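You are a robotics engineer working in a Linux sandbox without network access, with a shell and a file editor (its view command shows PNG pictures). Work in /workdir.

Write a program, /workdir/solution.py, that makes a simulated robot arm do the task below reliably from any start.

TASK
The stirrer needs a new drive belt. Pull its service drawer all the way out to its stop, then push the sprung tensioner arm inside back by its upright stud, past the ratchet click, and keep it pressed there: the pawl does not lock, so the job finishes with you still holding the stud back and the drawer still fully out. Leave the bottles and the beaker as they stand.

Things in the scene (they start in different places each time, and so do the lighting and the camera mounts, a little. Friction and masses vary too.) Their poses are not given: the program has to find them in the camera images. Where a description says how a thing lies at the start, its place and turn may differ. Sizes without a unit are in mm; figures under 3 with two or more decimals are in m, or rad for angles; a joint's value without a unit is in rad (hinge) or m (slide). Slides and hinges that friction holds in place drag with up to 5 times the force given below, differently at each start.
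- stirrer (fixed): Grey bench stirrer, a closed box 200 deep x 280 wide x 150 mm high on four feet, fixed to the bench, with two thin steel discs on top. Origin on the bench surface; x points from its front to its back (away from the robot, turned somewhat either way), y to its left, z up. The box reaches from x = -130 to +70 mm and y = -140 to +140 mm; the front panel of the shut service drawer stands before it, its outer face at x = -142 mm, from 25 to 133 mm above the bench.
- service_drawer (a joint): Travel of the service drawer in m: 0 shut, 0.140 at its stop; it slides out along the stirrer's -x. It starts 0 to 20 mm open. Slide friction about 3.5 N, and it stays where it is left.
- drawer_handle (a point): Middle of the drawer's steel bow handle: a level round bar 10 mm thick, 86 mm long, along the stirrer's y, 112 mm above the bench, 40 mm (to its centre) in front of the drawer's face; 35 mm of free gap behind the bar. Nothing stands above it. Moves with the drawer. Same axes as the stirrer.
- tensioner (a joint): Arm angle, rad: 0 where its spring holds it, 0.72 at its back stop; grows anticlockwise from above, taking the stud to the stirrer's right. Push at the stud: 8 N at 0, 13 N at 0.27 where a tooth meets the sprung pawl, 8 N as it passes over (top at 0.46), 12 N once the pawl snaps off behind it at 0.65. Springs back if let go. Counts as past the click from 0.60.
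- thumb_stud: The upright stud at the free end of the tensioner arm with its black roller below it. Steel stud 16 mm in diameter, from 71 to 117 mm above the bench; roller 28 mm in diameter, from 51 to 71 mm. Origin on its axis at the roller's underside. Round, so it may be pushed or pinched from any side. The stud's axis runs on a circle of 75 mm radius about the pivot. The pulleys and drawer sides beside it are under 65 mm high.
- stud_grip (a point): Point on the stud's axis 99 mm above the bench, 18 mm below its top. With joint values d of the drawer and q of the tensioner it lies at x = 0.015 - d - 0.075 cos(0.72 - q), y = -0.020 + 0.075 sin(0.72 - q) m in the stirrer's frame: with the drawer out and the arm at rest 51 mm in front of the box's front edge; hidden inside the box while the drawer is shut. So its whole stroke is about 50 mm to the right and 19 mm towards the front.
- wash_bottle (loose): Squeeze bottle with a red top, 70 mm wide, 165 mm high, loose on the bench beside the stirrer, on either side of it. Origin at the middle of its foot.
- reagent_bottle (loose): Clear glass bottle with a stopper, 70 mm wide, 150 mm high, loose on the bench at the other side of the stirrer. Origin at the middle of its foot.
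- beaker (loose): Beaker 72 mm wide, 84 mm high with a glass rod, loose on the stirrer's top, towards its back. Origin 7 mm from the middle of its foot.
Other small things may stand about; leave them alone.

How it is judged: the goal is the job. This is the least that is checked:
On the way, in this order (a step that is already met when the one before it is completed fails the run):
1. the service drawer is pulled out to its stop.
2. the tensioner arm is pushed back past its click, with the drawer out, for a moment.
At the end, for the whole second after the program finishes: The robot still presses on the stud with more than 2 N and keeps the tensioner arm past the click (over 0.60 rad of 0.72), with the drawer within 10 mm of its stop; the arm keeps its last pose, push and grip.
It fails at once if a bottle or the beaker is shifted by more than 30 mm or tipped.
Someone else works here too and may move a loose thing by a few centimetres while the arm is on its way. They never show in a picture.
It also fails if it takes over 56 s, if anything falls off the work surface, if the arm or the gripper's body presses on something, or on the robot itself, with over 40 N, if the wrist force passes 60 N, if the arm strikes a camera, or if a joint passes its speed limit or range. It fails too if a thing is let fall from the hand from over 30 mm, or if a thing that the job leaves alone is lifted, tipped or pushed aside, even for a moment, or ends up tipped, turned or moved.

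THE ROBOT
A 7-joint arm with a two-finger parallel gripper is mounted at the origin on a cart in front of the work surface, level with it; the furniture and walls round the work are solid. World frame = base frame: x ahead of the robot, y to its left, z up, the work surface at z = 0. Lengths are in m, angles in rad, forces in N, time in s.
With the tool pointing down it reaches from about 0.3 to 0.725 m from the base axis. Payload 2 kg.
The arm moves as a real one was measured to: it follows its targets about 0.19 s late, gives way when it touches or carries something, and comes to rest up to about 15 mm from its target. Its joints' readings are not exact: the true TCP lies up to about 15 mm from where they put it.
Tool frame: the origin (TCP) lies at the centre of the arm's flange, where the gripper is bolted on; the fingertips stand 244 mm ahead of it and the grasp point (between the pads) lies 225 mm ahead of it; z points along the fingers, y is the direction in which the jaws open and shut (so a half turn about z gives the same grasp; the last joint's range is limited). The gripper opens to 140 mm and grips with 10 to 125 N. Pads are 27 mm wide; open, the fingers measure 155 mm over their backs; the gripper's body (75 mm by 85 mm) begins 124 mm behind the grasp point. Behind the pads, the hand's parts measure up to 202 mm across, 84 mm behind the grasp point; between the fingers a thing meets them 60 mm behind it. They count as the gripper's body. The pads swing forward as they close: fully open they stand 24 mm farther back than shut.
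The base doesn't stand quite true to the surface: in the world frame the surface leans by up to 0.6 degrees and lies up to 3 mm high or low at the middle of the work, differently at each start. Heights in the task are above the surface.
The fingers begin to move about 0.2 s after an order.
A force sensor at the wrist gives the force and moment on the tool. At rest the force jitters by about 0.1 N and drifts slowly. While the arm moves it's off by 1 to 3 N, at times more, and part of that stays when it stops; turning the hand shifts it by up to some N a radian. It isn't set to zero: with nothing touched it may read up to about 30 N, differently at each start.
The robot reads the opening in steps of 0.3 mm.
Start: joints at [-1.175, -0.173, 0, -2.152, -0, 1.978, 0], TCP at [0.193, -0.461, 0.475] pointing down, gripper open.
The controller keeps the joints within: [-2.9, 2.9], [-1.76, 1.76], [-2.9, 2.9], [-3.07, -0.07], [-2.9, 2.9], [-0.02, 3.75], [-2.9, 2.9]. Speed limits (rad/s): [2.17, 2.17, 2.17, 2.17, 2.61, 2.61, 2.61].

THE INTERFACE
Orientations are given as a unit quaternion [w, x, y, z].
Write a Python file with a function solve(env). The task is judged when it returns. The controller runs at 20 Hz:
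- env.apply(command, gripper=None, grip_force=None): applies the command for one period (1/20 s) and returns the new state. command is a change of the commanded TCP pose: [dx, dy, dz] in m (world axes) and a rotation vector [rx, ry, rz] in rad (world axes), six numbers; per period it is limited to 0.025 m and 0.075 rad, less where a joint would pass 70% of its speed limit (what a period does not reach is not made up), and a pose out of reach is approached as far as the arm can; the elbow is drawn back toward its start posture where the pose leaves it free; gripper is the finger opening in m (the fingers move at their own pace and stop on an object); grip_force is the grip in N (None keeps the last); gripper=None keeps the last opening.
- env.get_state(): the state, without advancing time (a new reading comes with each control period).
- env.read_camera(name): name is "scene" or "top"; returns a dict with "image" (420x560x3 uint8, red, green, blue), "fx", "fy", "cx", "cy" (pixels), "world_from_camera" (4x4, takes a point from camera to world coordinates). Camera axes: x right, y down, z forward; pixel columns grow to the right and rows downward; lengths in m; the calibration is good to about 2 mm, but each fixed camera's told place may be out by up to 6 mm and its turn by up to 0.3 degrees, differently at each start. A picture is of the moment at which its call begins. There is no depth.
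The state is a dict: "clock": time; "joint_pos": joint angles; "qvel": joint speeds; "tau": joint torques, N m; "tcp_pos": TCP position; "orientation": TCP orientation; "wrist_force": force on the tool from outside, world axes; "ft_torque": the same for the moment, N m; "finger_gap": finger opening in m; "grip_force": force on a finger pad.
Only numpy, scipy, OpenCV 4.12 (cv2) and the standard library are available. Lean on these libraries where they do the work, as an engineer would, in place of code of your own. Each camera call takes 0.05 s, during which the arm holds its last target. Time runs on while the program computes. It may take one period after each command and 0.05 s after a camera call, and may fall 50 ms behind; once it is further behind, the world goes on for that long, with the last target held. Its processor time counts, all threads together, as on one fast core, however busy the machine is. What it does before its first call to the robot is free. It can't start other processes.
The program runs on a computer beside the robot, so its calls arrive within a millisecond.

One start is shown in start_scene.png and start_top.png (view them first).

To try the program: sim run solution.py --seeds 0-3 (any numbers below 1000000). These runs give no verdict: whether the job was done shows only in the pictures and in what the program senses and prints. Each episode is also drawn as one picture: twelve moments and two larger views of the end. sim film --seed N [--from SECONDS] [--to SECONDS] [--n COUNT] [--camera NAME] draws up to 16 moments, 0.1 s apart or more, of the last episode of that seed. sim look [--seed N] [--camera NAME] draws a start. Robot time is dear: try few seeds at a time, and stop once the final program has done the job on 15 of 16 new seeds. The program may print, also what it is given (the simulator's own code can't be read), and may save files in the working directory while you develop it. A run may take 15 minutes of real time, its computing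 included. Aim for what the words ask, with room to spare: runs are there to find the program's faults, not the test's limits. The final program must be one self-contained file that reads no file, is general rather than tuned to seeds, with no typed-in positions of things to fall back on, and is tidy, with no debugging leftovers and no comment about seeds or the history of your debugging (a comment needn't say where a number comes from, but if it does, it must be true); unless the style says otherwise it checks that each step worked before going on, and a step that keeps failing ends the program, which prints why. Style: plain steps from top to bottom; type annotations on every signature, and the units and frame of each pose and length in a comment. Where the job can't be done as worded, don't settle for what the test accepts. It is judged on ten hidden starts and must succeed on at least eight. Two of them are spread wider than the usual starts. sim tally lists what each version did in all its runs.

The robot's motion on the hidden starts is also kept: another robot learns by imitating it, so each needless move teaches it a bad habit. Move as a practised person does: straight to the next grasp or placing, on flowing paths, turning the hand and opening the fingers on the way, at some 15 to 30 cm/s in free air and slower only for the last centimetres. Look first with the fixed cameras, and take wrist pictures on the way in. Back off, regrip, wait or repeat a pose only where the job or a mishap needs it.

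View /workdir/start_scene.png

View /workdir/start_top.png

```bash
cd /workdir; ls -la; sim --help; sim run --help; sim look --help; sim film --help; nproc; python3 -V
```

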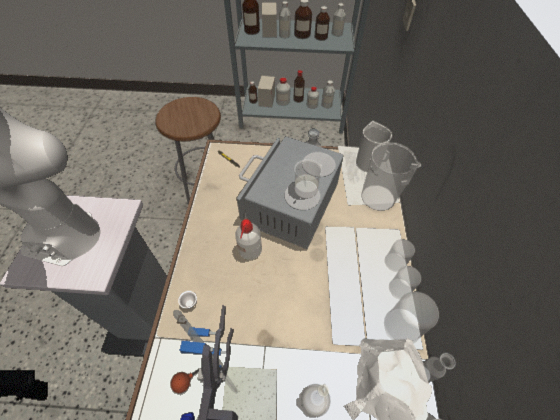

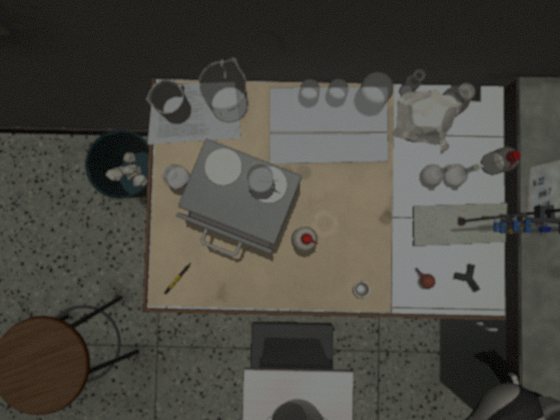

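```text
total 748
drwxr-xr-x  3 agent agent   4096 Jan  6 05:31 .
drwxr-xr-x 23 root  root    4096 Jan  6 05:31 ..
drwxr-xr-x  2 agent agent   4096 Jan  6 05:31 pics
-rw-r--r--  1 agent agent 391917 Jan  1  1970 start_scene.png
-rw-r--r--  1 agent agent 358714 Jan  1  1970 start_top.png
usage: sim [-h] {run,look,film,tally} ...

positional arguments:
  {run,look,film,tally}

options:
  -h, --help            show this help message and exit
usage: sim run [-h] [--seeds SEEDS] [--film] program

positional arguments:
  program

options:
  -h, --help     show this help message and exit
  --seeds SEEDS
  --film
usage: sim look [-h] [--seed SEED] [--camera CAMERA]

options:
  -h, --help       show this help message and exit
  --seed SEED
  --camera CAMERA
usage: sim film [-h] [--seed SEED] [--from START] [--to STOP] [--n N]
                [--camera CAMERA]

options:
  -h, --help       show this help message and exit
  --seed SEED
  --from START
  --to STOP
  --n N
  --camera CAMERA
4
Python 3.13.15
```

```bash
cd /workdir; mkdir -p data; cat > cap.py <<'E'
import numpy as np, pickle, os
def solve(env):
    d={n:[env.read_camera(n) for _ in range(3)] for n in ("top","scene")}
    d['state']=env.get_state()
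    i=len([f for f in os.listdir('/workdir/data') if f.startswith('cap')])
    pickle.dump(d,open(f'/workdir/data/cap{i}_{os.getpid()}.pkl','wb'))
    np.set_printoptions(precision=4,suppress=True)
    for n in ("top","scene"):
        print({k:v for k,v in d[n][0].items() if k!='image'})
    print(d['state'])
E
time sim run cap.py --seeds 0-1; ls data pics; sim look --seed 2; ls pics
```

```text
seed 0: ran (1.6 s)
  peaks (forces smoothed over 0.04 s; joint_speed as a share of its limit): {'wrist_N': 0.05, 'joint_speed': 0.0}
  printed:
    {'fx': 489.67522708004833, 'fy': 489.67522708004833, 'cx': 279.81313001678615, 'cy': 210.00003798973063, 'world_from_camera': array([[ 0.0027, -0.9987,  0.0516,  0.551 ],
           [-1.    , -0.0025,  0.0042,  0.0828],
           [-0.0041, -0.0516, -0.9987,  1.4289],
           [ 0.    ,  0.    ,  0.    ,  1.    ]])}
    {'fx': 330.95483489523036, 'fy': 330.95483489523036, 'cx': 281.5840078050491, 'cy': 209.34504968021173, 'world_from_camera': array([[ 0.9971,  0.0482, -0.0593,  0.6455],
           [ 0.0741, -0.7997,  0.5958, -0.4985],
           [-0.0187, -0.5985, -0.8009,  0.8675],
           [ 0.    ,  0.    ,  0.    ,  1.    ]])}
    {'clock': 0.3, 'joint_pos': array([-1.175 , -0.1742,  0.0002, -2.1509, -0.    ,  1.9786, -0.    ]), 'qvel': array([ 0.0008, -0.0025, -0.0008,  0.001 ,  0.0004,  0.0001,  0.0009]), 'tau': array([ -0.1057, -25.0541,  -0.2759,  23.7488,   0.6452,   2.4854,
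            -0.0746]), 'tcp_pos': array([ 0.1929, -0.4614,  0.4758]), 'orientation': array([ 0.0005,  0.8324, -0.5542,  0.0007]), 'wrist_force': array([  7.1523,  13.937 , -23.4334]), 'ft_torque': array([ 0.4353, -0.0221,  0.127 ]), 'grip_force': 0.0, 'finger_gap': 0.139988}
seed 1: ran (1.6 s)
  peaks (forces smoothed over 0.04 s; joint_speed as a share of its limit): {'wrist_N': 0.06, 'joint_speed': 0.0}
  printed:
    {'fx': 489.67522708004833, 'fy': 489.67522708004833, 'cx': 279.81313001678615, 'cy': 210.00003798973063, 'world_from_camera': array([[-0.0193, -0.9996,  0.0189,  0.5623],
           [-0.9998,  0.0191, -0.0071,  0.0808],
           [ 0.0067, -0.019 , -0.9998,  1.4219],
           [ 0.    ,  0.    ,  0.    ,  1.    ]])}
    {'fx': 330.95483489523036, 'fy': 330.95483489523036, 'cx': 281.5840078050491, 'cy': 209.34504968021173, 'world_from_camera': array([[ 0.9985,  0.0387, -0.0386,  0.6688],
           [ 0.054 , -0.8053,  0.5904, -0.4748],
           [-0.0083, -0.5916, -0.8062,  0.8703],
           [ 0.    ,  0.    ,  0.    ,  1.    ]])}
    {'clock': 0.3, 'joint_pos': array([-1.175 , -0.1742,  0.0001, -2.1509, -0.    ,  1.9786,  0.    ]), 'qvel': array([-0.0008,  0.0004,  0.0001,  0.0002,  0.0009,  0.0022, -0.001 ]), 'tau': array([  0.1836, -25.145 ,   0.0527,  23.7073,   0.6571,   2.4841,
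            -0.0606]), 'tcp_pos': array([ 0.1929, -0.4614,  0.4759]), 'orientation': array([ 0.0005,  0.8324, -0.5542,  0.0007]), 'wrist_force': array([  1.9483, -13.448 ,  -6.0539]), 'ft_torque': array([ 0.0236, -0.0092,  0.0186]), 'grip_force': 0.0, 'finger_gap': 0.139988}
2 run
data:
cap0_875.pkl
cap1_876.pkl

pics:
picture: /workdir/pics/look_1.png
look_1.png

real	0m7.161s
user	0m0.019s
sys	0m0.008s
```

```bash
cd /workdir; sim run cap.py --seeds 2-11 | grep -A0 ^seed; ls data; cat > view.py <<'E'
import pickle,glob,cv2,numpy as np
fs=sorted(glob.glob('data/cap*'),key=lambda f:int(f.split('cap')[1].split('_')[0]))
D=[pickle.load(open(f,'rb')) for f in fs]
def proj(c,P):
    T=np.linalg.inv(c['world_from_camera']);p=np.atleast_2d(P)@T[:3,:3].T+T[:3,3]
    return np.c_[c['fx']*p[:,0]/p[:,2]+c['cx'],c['fy']*p[:,1]/p[:,2]+c['cy']]
if __name__=='__main__':
  for n in ('top','scene'):
    t=[]
    for d in D:
        c=d[n][0];u,v=proj(c,[0.63,0.15,0.1])[0]
        im=cv2.getRectSubPix(c['image'],(240,200),(int(u),int(v)))
        t.append(cv2.resize(im,None,fx=2,fy=2,interpolation=cv2.INTER_CUBIC))
    cv2.imwrite(f'pics/all_{n}.png',np.vstack([np.hstack(t[i:i+4]) for i in range(0,12,4)])[...,::-1])
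E
python3 view.py
```

View /workdir/pics/all_top.png

View /workdir/pics/all_scene.png

```text
seed 2: ran (1.6 s)
--
seed 3: ran (1.6 s)
--
seed 4: ran (1.6 s)
--
seed 5: ran (1.6 s)
--
seed 6: ran (1.6 s)
--
seed 7: ran (1.6 s)
--
seed 8: ran (1.6 s)
--
seed 9: ran (1.6 s)
--
seed 10: ran (1.6 s)
--
seed 11: ran (1.6 s)
cap0_875.pkl
cap10_990.pkl
cap11_998.pkl
cap1_876.pkl
cap2_925.pkl
cap3_927.pkl
cap4_929.pkl
cap5_930.pkl
cap6_958.pkl
cap7_961.pkl
cap8_969.pkl
cap9_972.pkl
```

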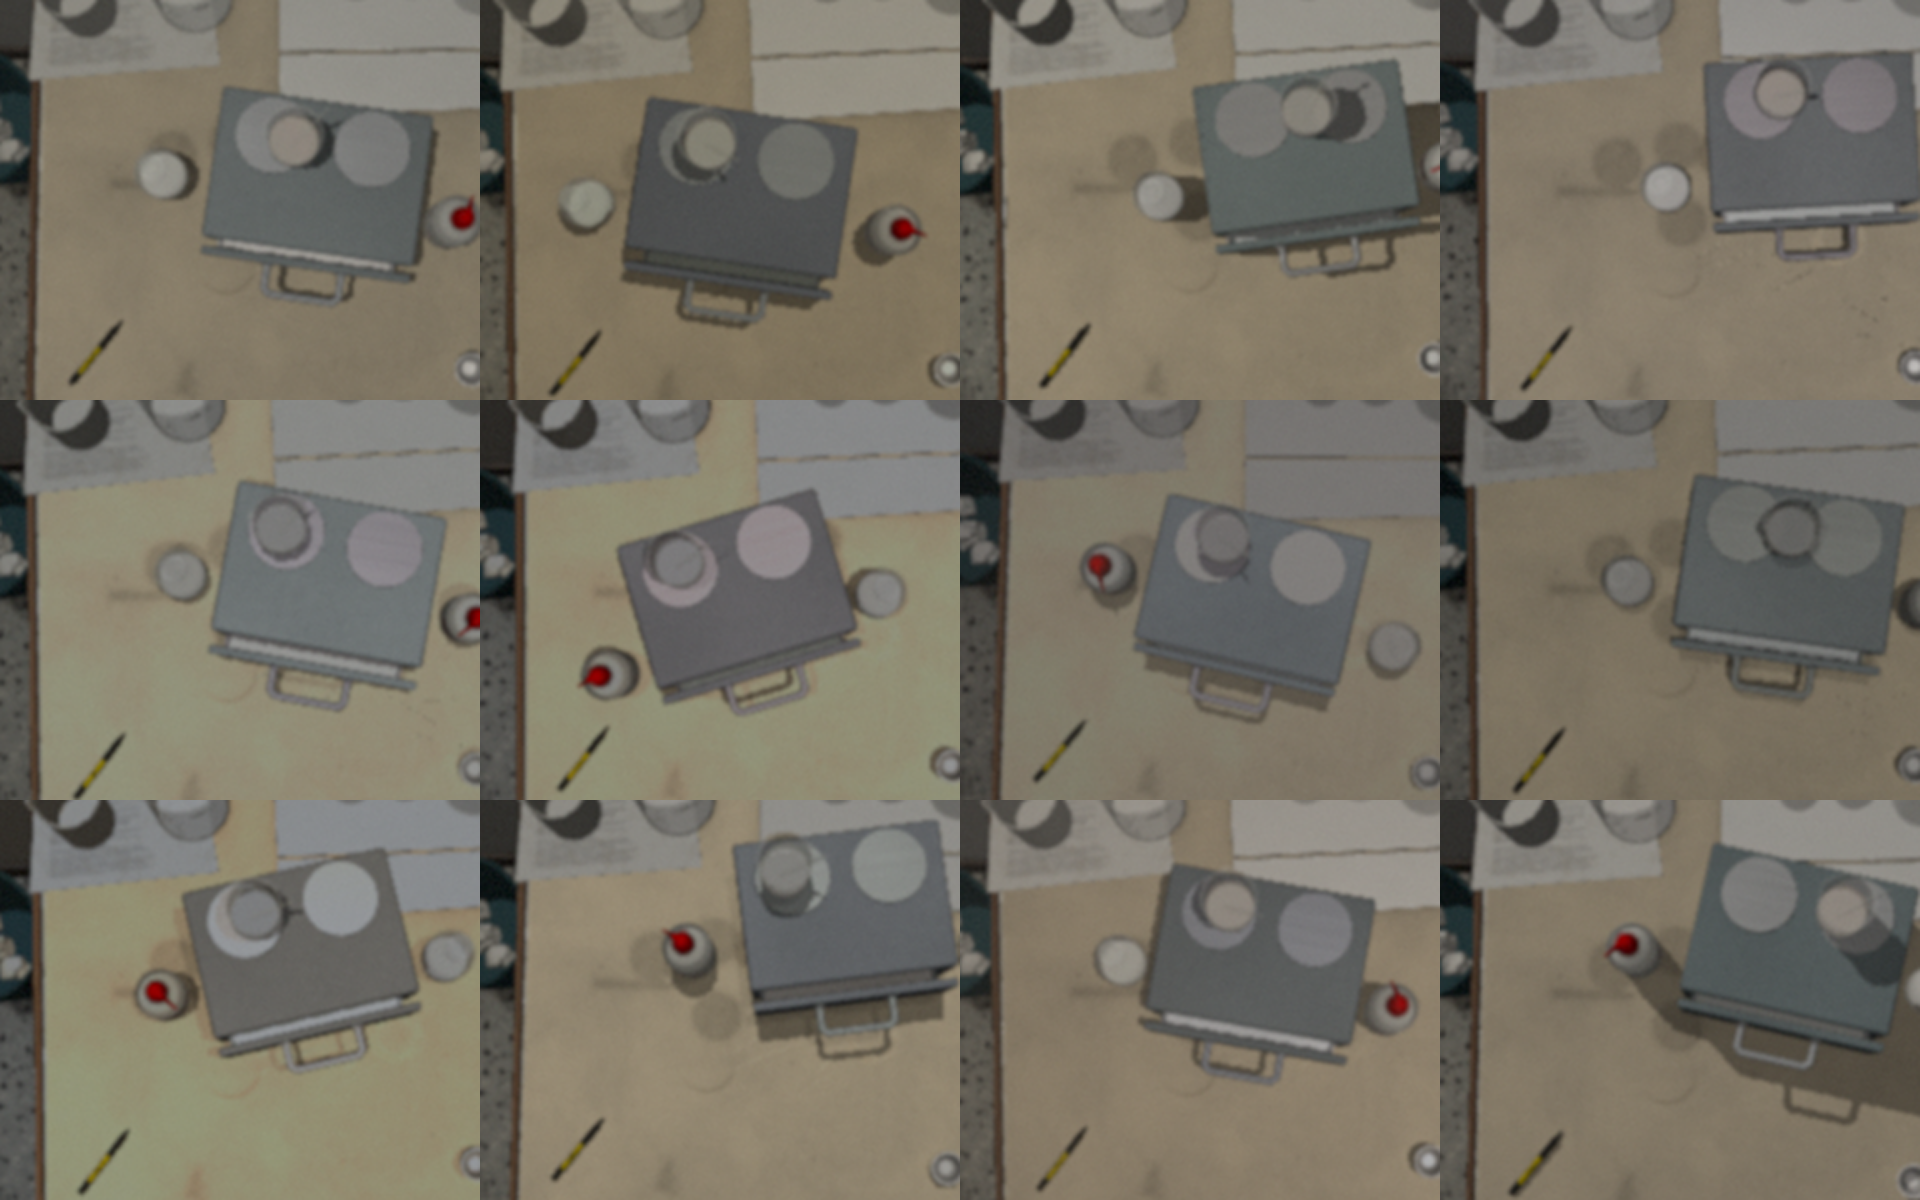

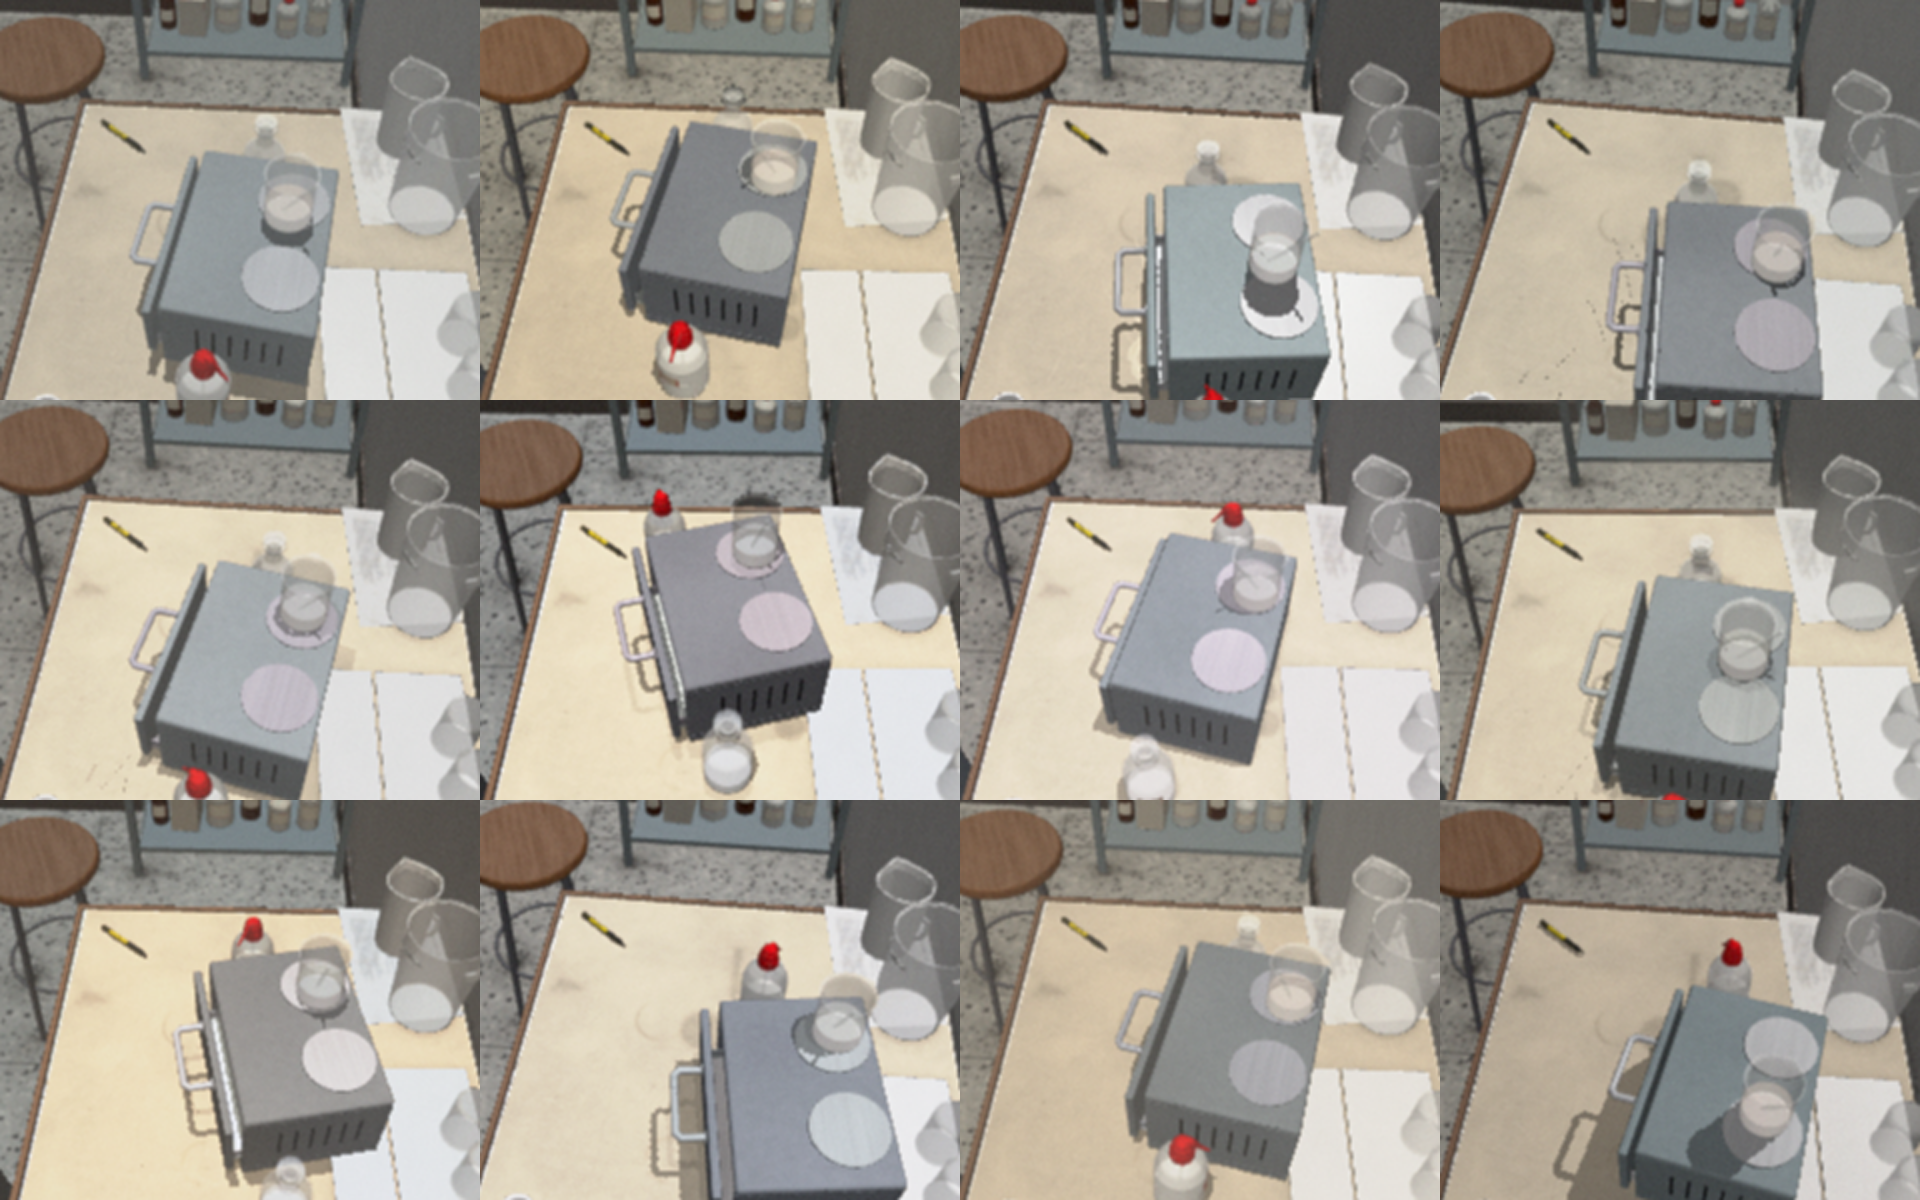

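```bash
cd /workdir; cat > per.py <<'E'
import numpy as np, cv2, time
from scipy.optimize import minimize
from view import D, proj
def rot(a): c,s=np.cos(a),np.sin(a); return np.array([[c,-s,0],[s,c,0],[0,0,1]])
def rect(c,pose,z,xs,ys):
    X,Y=np.meshgrid(xs,ys,indexing='ij')
    P=np.c_[X.ravel(),Y.ravel(),np.full(X.size,z)]@rot(pose[2]).T+[pose[0],pose[1],0]
    uv=proj(c,P).astype(np.float32).reshape(*X.shape,2)
    return cv2.remap(c['image'],uv,None,cv2.INTER_CUBIC)
def grads(c):
    L=np.log(cv2.GaussianBlur(c['image'].astype(np.float32),(0,0),0.8)+10)
    return cv2.Sobel(L,-1,1,0,scale=1/8),cv2.Sobel(L,-1,0,1,scale=1/8)
def seg(a,b,n):
    a,b=np.array(a),np.array(b);t=(np.arange(n)+.5)/n
    return np.c_[a+t[:,None]*(b-a),np.tile((b-a)/np.linalg.norm(b-a),(n,1))]
C=[(-.13,-.14,.15),(.07,-.14,.15),(.07,.14,.15),(-.13,.14,.15)]
LID=np.vstack([seg(C[i],C[(i+1)%4],20) for i in range(4)])
def score(c,g,M,poses):
    poses=np.atleast_2d(poses);cs,sn=np.cos(poses[:,2:3]),np.sin(poses[:,2:3])
    def px(P):
        W=np.stack([poses[:,:1]+cs*P[:,0]-sn*P[:,1],poses[:,1:2]+sn*P[:,0]+cs*P[:,1],0*cs+P[:,2]],-1)
        return proj(c,W.reshape(-1,3)).reshape(len(poses),-1,2)
    uv=px(M[:,:3]);t=px(M[:,:3]+1e-3*M[:,3:])-uv;t/=np.linalg.norm(t,axis=-1,keepdims=True)
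    uv=uv.astype(np.float32)
    gx,gy=[cv2.remap(k,uv,None,cv2.INTER_CUBIC) for k in g]
    n=np.linalg.norm(gx*t[...,1:]-gy*t[...,:1],axis=-1);m=np.linalg.norm(gx*t[...,:1]+gy*t[...,1:],axis=-1)
    return ((n-m)/(n+m+0.06)).mean(1)
if __name__=='__main__':
    out=[];PS=[]
    for d in D:
        t0=time.time()
        c=d['top'][0];g=grads(c)
        G=np.stack(np.meshgrid(np.arange(.5,.76,.008),np.arange(-.1,.3,.008),np.arange(-.5,.5,.05)),-1).reshape(-1,3)
        s=np.concatenate([score(c,g,LID,k) for k in np.array_split(G,10)])
        p=G[s.argmax()];r=[]
        for n in('top','scene'):
            c=d[n][0];g=grads(c)
            o=minimize(lambda p:-score(c,g,LID,p)[0],p,method='Nelder-Mead',options=dict(initial_simplex=p+np.vstack([np.zeros(3),np.diag([.005,.005,.03])]),xatol=1e-4,fatol=1e-4))
            r.append(o.x);print(n,o.x.round(4),round(o.fun,3),end=' ')
        print(time.time()-t0);PS.append(r)
    import pickle;pickle.dump(PS,open('data/ps.pkl','wb'))
    xs=np.arange(.1,-.25,-.001);ys=np.arange(.175,-.175,-.001)
    rows=[]
    for k,n in enumerate(('top','scene')):
        rows.append(np.hstack([np.mean([rect(d[n][0],p[k],.15,xs,ys) for d,p in zip(D,PS)],0)]+[rect(D[i][n][0],PS[i][k],z,xs,ys) for i,z in((2,.133),(6,.133))])*(1.6 if k==0 else 1))
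    cv2.imwrite('pics/r.png',cv2.resize(np.clip(np.vstack(rows),0,255).astype(np.uint8),None,fx=2,fy=2)[...,::-1])
E
python3 per.py
```

View /workdir/pics/r.png

```text
top [ 0.6899  0.0434 -0.1334] -0.601 scene [ 0.6844  0.0458 -0.1404] -0.636 0.511974573135376
top [ 0.6777  0.1148 -0.1709] -0.579 scene [ 0.6826  0.1045 -0.1614] -0.678 0.49919748306274414
top [0.7272 0.0099 0.1074] -0.554 scene [0.7189 0.0099 0.1153] -0.559 0.4932436943054199
top [ 0.7484 -0.0267  0.0481] -0.599 scene [ 0.7478 -0.0269  0.052 ] -0.597 0.5028493404388428
top [ 0.6933  0.023  -0.2111] -0.54 scene [ 0.6925  0.0221 -0.2108] -0.64 0.5446498394012451
top [0.6706 0.1342 0.2759] -0.548 scene [0.6762 0.1289 0.264 ] -0.617 0.5291106700897217
top [ 0.6761  0.0715 -0.2048] -0.543 scene [ 0.6716  0.0775 -0.2008] -0.59 0.5032074451446533
top [ 0.7028  0.0016 -0.1661] -0.566 scene [ 6.982e-01 -4.000e-04 -1.670e-01] -0.655 0.5160911083221436
top [0.7304 0.0744 0.2096] -0.573 scene [0.7367 0.0722 0.1863] -0.579 0.5040218830108643
top [ 0.7613 -0.0137  0.1346] -0.415 scene [ 0.7606 -0.0143  0.1521] -0.392 0.4827103614807129
top [ 0.7173  0.0621 -0.2086] -0.541 scene [ 0.7202  0.0609 -0.2137] -0.629 0.4913005828857422
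top [ 0.7365 -0.0142 -0.212 ] -0.538 scene [ 0.74   -0.0196 -0.2163] -0.559 0.464648962020874
```

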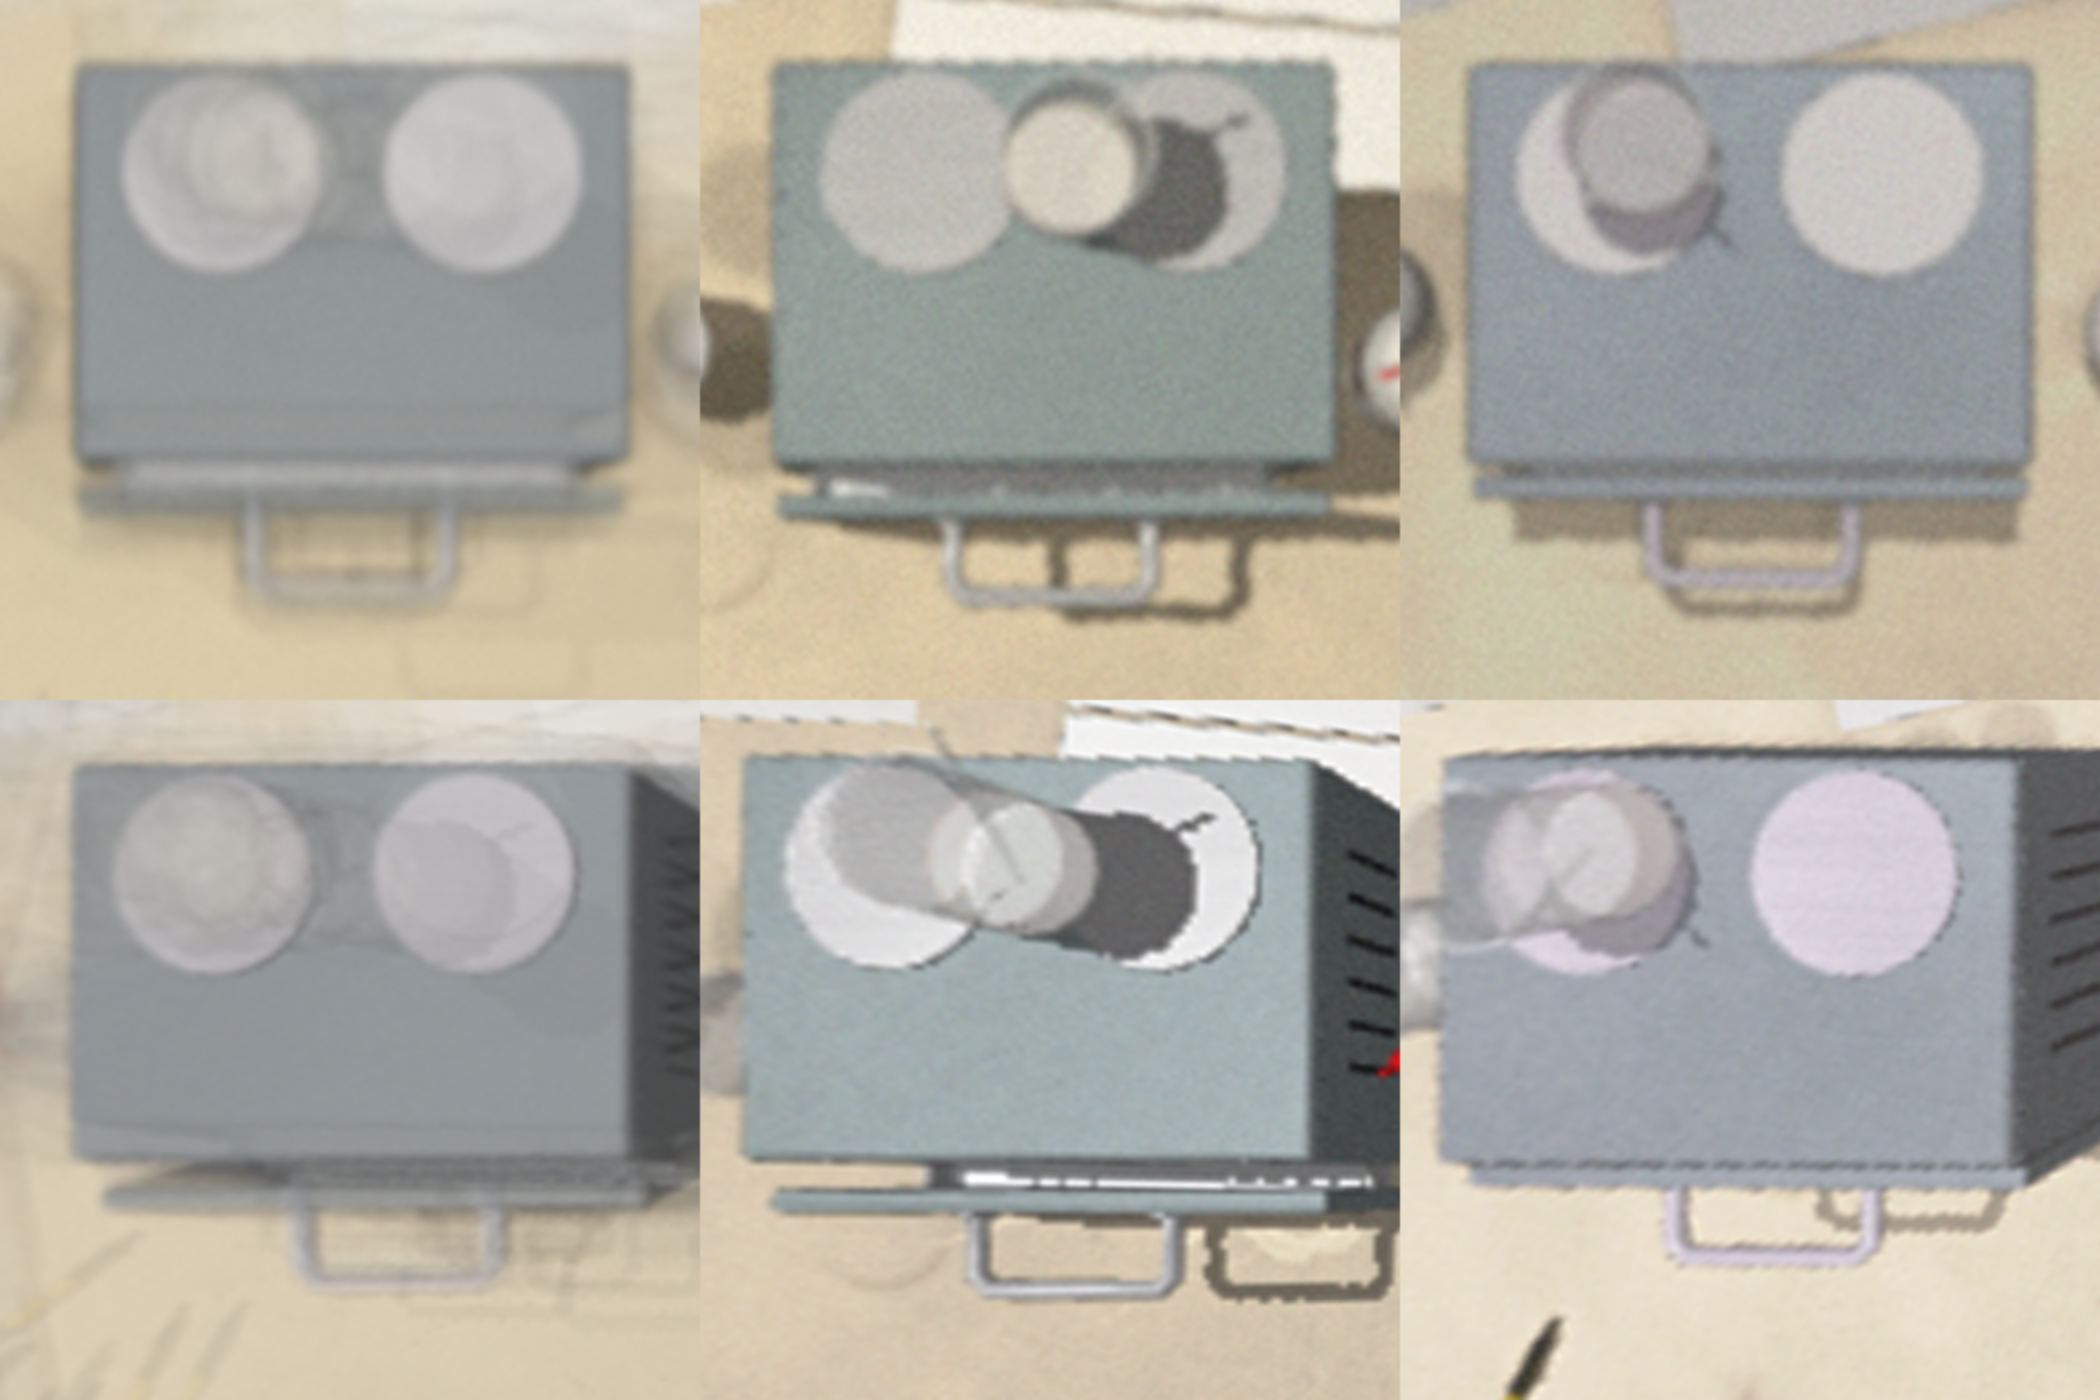

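```bash
cd /workdir; cat > vis.py <<'E'
import cv2
import numpy as np
from scipy.optimize import minimize
from scipy.spatial.transform import Rotation
cv2.setNumThreads(1)
def turn(a): return Rotation.from_rotvec([0,0,a]).as_matrix()
def line(a,b,n):
    a,b=np.array(a),np.array(b);t=(np.arange(n)+.5)/n
    return np.c_[a+t[:,None]*(b-a),np.tile((b-a)/np.linalg.norm(b-a),(n,1))]
def circle(c,r,n):
    a=np.linspace(0,2*np.pi,n,endpoint=False)
    return np.c_[c+r*np.c_[np.cos(a),np.sin(a),0*a],-np.sin(a),np.cos(a),0*a]
C=[(-.13,-.14,.15),(.07,-.14,.15),(.07,.14,.15),(-.13,.14,.15)]
LID=np.vstack([line(C[i-1],C[i],30) for i in range(4)]+[circle((.0135,y,.153),.05,40) for y in(-.065,.065)])
DRAWER=np.vstack([line((x,-.043,.112),(x,.043,.112),20) for x in(-.187,-.177)]+[line((x,-.135,.133),(x,.135,.133),20) for x in(-.142,)])
def project(c,P):
    T=c['world_from_camera'];p=(P-T[:3,3])@T[:3,:3]
    return p[...,:2]/p[...,2:]*[c['fx'],c['fy']]+[c['cx'],c['cy']]
def sample(im,uv): return cv2.remap(im,uv.astype(np.float32),None,cv2.INTER_LINEAR)
def edge_field(im,sig=.7):
    L=np.log(cv2.GaussianBlur(im.astype(np.float32),(0,0),sig)+10)
    gx,gy=cv2.Sobel(L,-1,1,0,scale=1/8),cv2.Sobel(L,-1,0,1,scale=1/8)
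    s=np.ones((1,3),np.float32)
    xx,yy,xy=[cv2.transform(k,s) for k in(gx*gx,gy*gy,gx*gy)]
    m=np.sqrt(xx+yy)+1e-6
    return np.dstack([yy-xx,-2*xy])/(m*(m+.08))[...,None]
def doubled(t):
    a=2*np.arctan2(t[...,1],t[...,0]);return np.stack([np.cos(a),np.sin(a)],-1)
def place(M,pose):
    R=turn(pose[2]);return np.c_[M[:,:3]@R.T+[pose[0],pose[1],0],M[:,3:]@R.T]
def match(c,M):
    uv=project(c,M[:,:3]);t=project(c,M[:,:3]+1e-3*M[:,3:])-uv
    return float((sample(c['edges'],uv[None])[0]*doubled(t)).sum(1).mean())
CELL=.004;HALF=52;YAWS=np.radians(np.arange(-45,46,3))
def template(yaw):
    M=place(LID,(0,0,yaw));T=np.zeros((2*HALF+1,2*HALF+1,2),np.float32)
    i=np.round(M[:,:2]/CELL).astype(int)+HALF
    np.add.at(T,(i[:,1],i[:,0]),doubled(M[:,3:5]))
    return cv2.GaussianBlur(T,(0,0),.8)/len(M)
TEMPL=[template(y) for y in YAWS]
def coarse(cams):
    xs,ys=np.arange(.28,1.12,CELL),np.arange(-.5,.55,CELL)
    X,Y=np.meshgrid(xs,ys);P=np.dstack([X,Y,0*X+.15])
    E=sum(edge_field(sample(c['image'],project(c,P))) for c in cams)
    S=np.array([cv2.matchTemplate(E,T,cv2.TM_CCORR) for T in TEMPL])
    k,j,i=np.unravel_index(S.argmax(),S.shape)
    return np.array([xs[i+HALF],ys[j+HALF],YAWS[k]])
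def refine(c,p):
    o=minimize(lambda p:-match(c,place(LID,p)),p,method='Nelder-Mead',options=dict(initial_simplex=p+np.vstack([np.zeros(3),np.diag([.004,.004,.02])]),xatol=2e-4,fatol=1e-3))
    return o.x,-o.fun
def find(cams):
    p=coarse(cams)
    for c in cams:c['edges']=edge_field(c['image'])
    F=[refine(c,p) for c in cams]
    ds=np.arange(-.004,.04,.001)
    S=np.array([[match(c,place(DRAWER-[d,0,0,0,0,0],f[0])) for d in ds] for c,f in zip(cams,F)])
    return F,ds[S.sum(0).argmax()],ds[S.argmax(1)],S.max(1)
if __name__=='__main__':
    from view import D
    import time
    np.set_printoptions(precision=4,suppress=True);T=[]
    for d in D:
        t=time.process_time();cams=[d['scene'][0],d['top'][0]];F,o,oo,s=find(cams);print(F[0][0],F[1][0]-F[0][0],np.array([F[0][1],F[1][1]]),round(o,3),oo,s,round(time.process_time()-t,3))
        c=cams[0];im=cv2.resize(c['image'],None,fx=3,fy=3,interpolation=cv2.INTER_CUBIC)
        uv=(project(c,place(np.vstack([LID,DRAWER-[o,0,0,0,0,0]]),F[0][0])[:,:3])+.5)*3-.5
        for u in uv:cv2.circle(im,tuple(np.round(u).astype(int)),1,(255,0,0),-1)
        T.append(cv2.getRectSubPix(im,(480,400),tuple(uv.mean(0)-[20,0])))
    cv2.imwrite('pics/r.png',np.vstack([np.hstack(T[i:i+4]) for i in range(0,12,4)])[...,::-1])
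E
python3 vis.py
(sed '/^if __name__/,$d' vis.py; cat <<'E'
import pickle,os
def solve(env):
    np.set_printoptions(precision=4,suppress=True)
    cams=[env.read_camera('scene'),env.read_camera('top')]
    F,d,_,_=find(cams);pose=F[0][0]
    s=env.get_state();print(s['clock'],pose,d)
    log=[];pics=[]
    p=s['tcp_pos'].copy();R=Rotation.from_quat(s['orientation'],scalar_first=True)
    H=place(np.array([[-.182-d,0,.112,0,0,0]]),pose)[0,:3]
    def go(q,yaw,T,g,hold,pic=()):
        nonlocal p,R
        R1=Rotation.from_euler('xz',[np.pi,yaw]);rv=(R1*R.inv()).as_rotvec();n=int(T*20);u0=0
        for i in range(1,n+hold+1):
            t=min(1,i/n);u=t**3*(10-15*t+6*t*t)
            s=env.apply(np.r_[(q-p)*(u-u0),rv*(u-u0)],g);u0=u
            log.append((s,p+(q-p)*u,(Rotation.from_rotvec(rv*u)*R).as_quat(scalar_first=True)))
            if i in pic or i==n+hold: pics.append((s,env.read_camera('scene'),env.get_state(),env.read_camera('top')))
        p,R=q,R1
        print(s['clock'],s['tcp_pos']-q,(Rotation.from_quat(s['orientation'],scalar_first=True)*R.inv()).as_rotvec(),s['joint_pos'],s['wrist_force'],s['finger_gap'])
    go(np.r_[H[:2],.244+.17],pose[2]-np.pi/2,3,.04,15,(40,48))
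    go(np.r_[H[:2]-.14*turn(pose[2])[:2,0],.244+.095+.0],pose[2]-np.pi/2,1.5,.04,12)
    go(np.r_[H[:2]-.1*turn(pose[2])[:2,0],.244+.16],pose[2]-.2,1.5,.06,12)
    pickle.dump(dict(cams=cams,F=F,d=d,log=log,pics=pics),open(f'/workdir/data/hov_{int(pose[0]*1e4)}.pkl','wb'))
E
) > hov.py; sim run hov.py --seeds 0-2; ls pics data
```

View /workdir/pics/r.png

```text
[ 0.684   0.0461 -0.1381] [ 0.0054 -0.0039 -0.0016] [0.5984 0.584 ] 0.012 [0.012 0.013] [0.4817 0.4843] 0.122
[ 0.6822  0.1056 -0.1633] [-0.0085  0.0097 -0.0034] [0.6385 0.5522] 0.017 [0.018 0.028] [0.5544 0.4892] 0.118
[0.7181 0.0111 0.1147] [ 0.0078 -0.0007 -0.0034] [0.5253 0.4821] 0.015 [0.016 0.014] [0.5315 0.4705] 0.114
[ 0.7473 -0.0255  0.0461] [ 0.0009 -0.0014 -0.0065] [0.5563 0.5826] 0.014 [0.012 0.016] [0.4842 0.5761] 0.115
[ 0.6919  0.0242 -0.2028] [ 0.0007 -0.0011 -0.0104] [0.5339 0.5105] 0.02 [0.019 0.023] [0.5311 0.4627] 0.108
[0.6751 0.1323 0.2693] [-0.0017  0.0027 -0.0114] [0.5824 0.5902] 0.011 [0.013 0.011] [0.5115 0.4815] 0.105
[ 0.6725  0.0783 -0.2044] [ 0.0026 -0.0064 -0.0024] [0.5337 0.509 ] 0.004 [0.002 0.024] [0.4804 0.4566] 0.106
[ 0.6987  0.001  -0.1599] [ 0.004  -0.0002 -0.0024] [0.5543 0.4971] 0.016 [0.015 0.008] [0.5356 0.4796] 0.11
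[0.7365 0.0731 0.1951] [-0.0051  0.0012  0.0116] [0.5809 0.6118] 0.014 [0.013 0.015] [0.4691 0.5679] 0.115
[ 0.7764 -0.0108  0.138 ] [ 0.0121  0.0002 -0.0051] [0.554  0.5312] 0.014 [0.012 0.015] [0.585  0.5681] 0.113
[ 0.7208  0.062  -0.2085] [-0.0027 -0.0039 -0.009 ] [0.5943 0.5733] 0.016 [0.016 0.016] [0.5336 0.542 ] 0.111
[ 0.7405 -0.0174 -0.2118] [-0.003   0.0037  0.0039] [0.5711 0.5468] 0.008 [0.011 0.008] [0.491  0.7133] 0.118
seed 0: ran (9.96 s, 0.11 s of it while the program computed)
  peaks (forces smoothed over 0.04 s; joint_speed as a share of its limit): {'wrist_N': 2.61, 'joint_speed': 0.54}
  printed:
    0.2083 [ 0.684   0.0462 -0.1379] 0.012
    4.1583 [-0.0043 -0.0024  0.    ] [0.0098 0.0129 0.0086] [-0.3645 -0.1605  0.4914 -2.2749  0.1017  2.119   1.7675] [  8.3279  13.1286 -23.7031] 0.040132
    6.3583 [ 0.0058 -0.0007 -0.0012] [0.0064 0.0255 0.0098] [ 0.0044 -0.4128  0.2561 -2.7434  0.1549  2.3132  1.831 ] [  8.7943  13.3805 -23.8911] 0.040132
    8.5583 [-0.0003 -0.0002 -0.0029] [ 0.0131 -0.0147 -0.0691] [ 0.2613 -0.4136 -0.0444 -2.5849 -0.011   2.1892  0.6337] [  4.9266  13.6952 -23.1986] 0.060039999999999996
seed 1: ran (9.95 s, 0.1 s of it while the program computed)
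  peaks (forces smoothed over 0.04 s; joint_speed as a share of its limit): {'wrist_N': 2.8, 'joint_speed': 0.55}
  printed:
    0.2 [ 0.6823  0.1056 -0.163 ] 0.017
    4.15 [-0.0038 -0.0033 -0.    ] [0.0077 0.0143 0.0083] [-0.3081 -0.1395  0.5635 -2.2486  0.0998  2.1163  1.9237] [  1.3497 -13.2588  -6.4006] 0.040132
    6.35 [ 0.0058 -0.     -0.0013] [0.0053 0.0265 0.009 ] [ 0.1255 -0.3568  0.3099 -2.6906  0.1672  2.3202  2.0247] [  0.6101 -13.6325  -6.5292] 0.040132
    8.55 [ 0.0014  0.0002 -0.0043] [ 0.0137 -0.0097 -0.0699] [ 0.3854 -0.3575 -0.0082 -2.5388  0.0072  2.1957  0.8063] [  3.0399 -11.6673  -5.7572] 0.060039999999999996
seed 2: ran (9.93 s, 0.08 s of it while the program computed)
  peaks (forces smoothed over 0.04 s; joint_speed as a share of its limit): {'wrist_N': 2.39, 'joint_speed': 0.53}
  printed:
    0.1833 [0.7181 0.0111 0.1141] 0.015
    4.1333 [-0.0047 -0.0013  0.0002] [0.0131 0.0095 0.0096] [-0.419  -0.0732  0.3871 -2.1924  0.0472  2.1141  1.3895] [ -0.4582  -5.5948 -19.7184] 0.040132
    6.3333 [ 0.0061 -0.0011 -0.0016] [-0.0037  0.0247 -0.0057] [-0.2245 -0.3375  0.1571 -2.6862  0.0637  2.3272  1.3414] [ -0.2133  -5.56   -20.2789] 0.040132
    8.5333 [-0.0002  0.0005 -0.0028] [ 0.0089 -0.0182 -0.0686] [ 0.001  -0.3439 -0.0529 -2.5226 -0.0106  2.1972  0.1117] [ -0.6707  -4.3355 -19.8985] 0.060039999999999996
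seed 0 drawn, picture: /workdir/pics/film_15_0.png
seed 1 drawn, picture: /workdir/pics/film_15_1.png
seed 2 drawn, picture: /workdir/pics/film_15_2.png
3 run
data:
cap0_875.pkl
cap10_990.pkl
cap11_998.pkl
cap1_876.pkl
cap2_925.pkl
cap3_927.pkl
cap4_929.pkl
cap5_930.pkl
cap6_958.pkl
cap7_961.pkl
cap8_969.pkl
cap9_972.pkl
hov_6823.pkl
hov_6839.pkl
hov_7180.pkl
ps.pkl

pics:
all_scene.png
all_top.png
film_15_0.png
film_15_1.png
film_15_2.png
look_1.png
r.png
```

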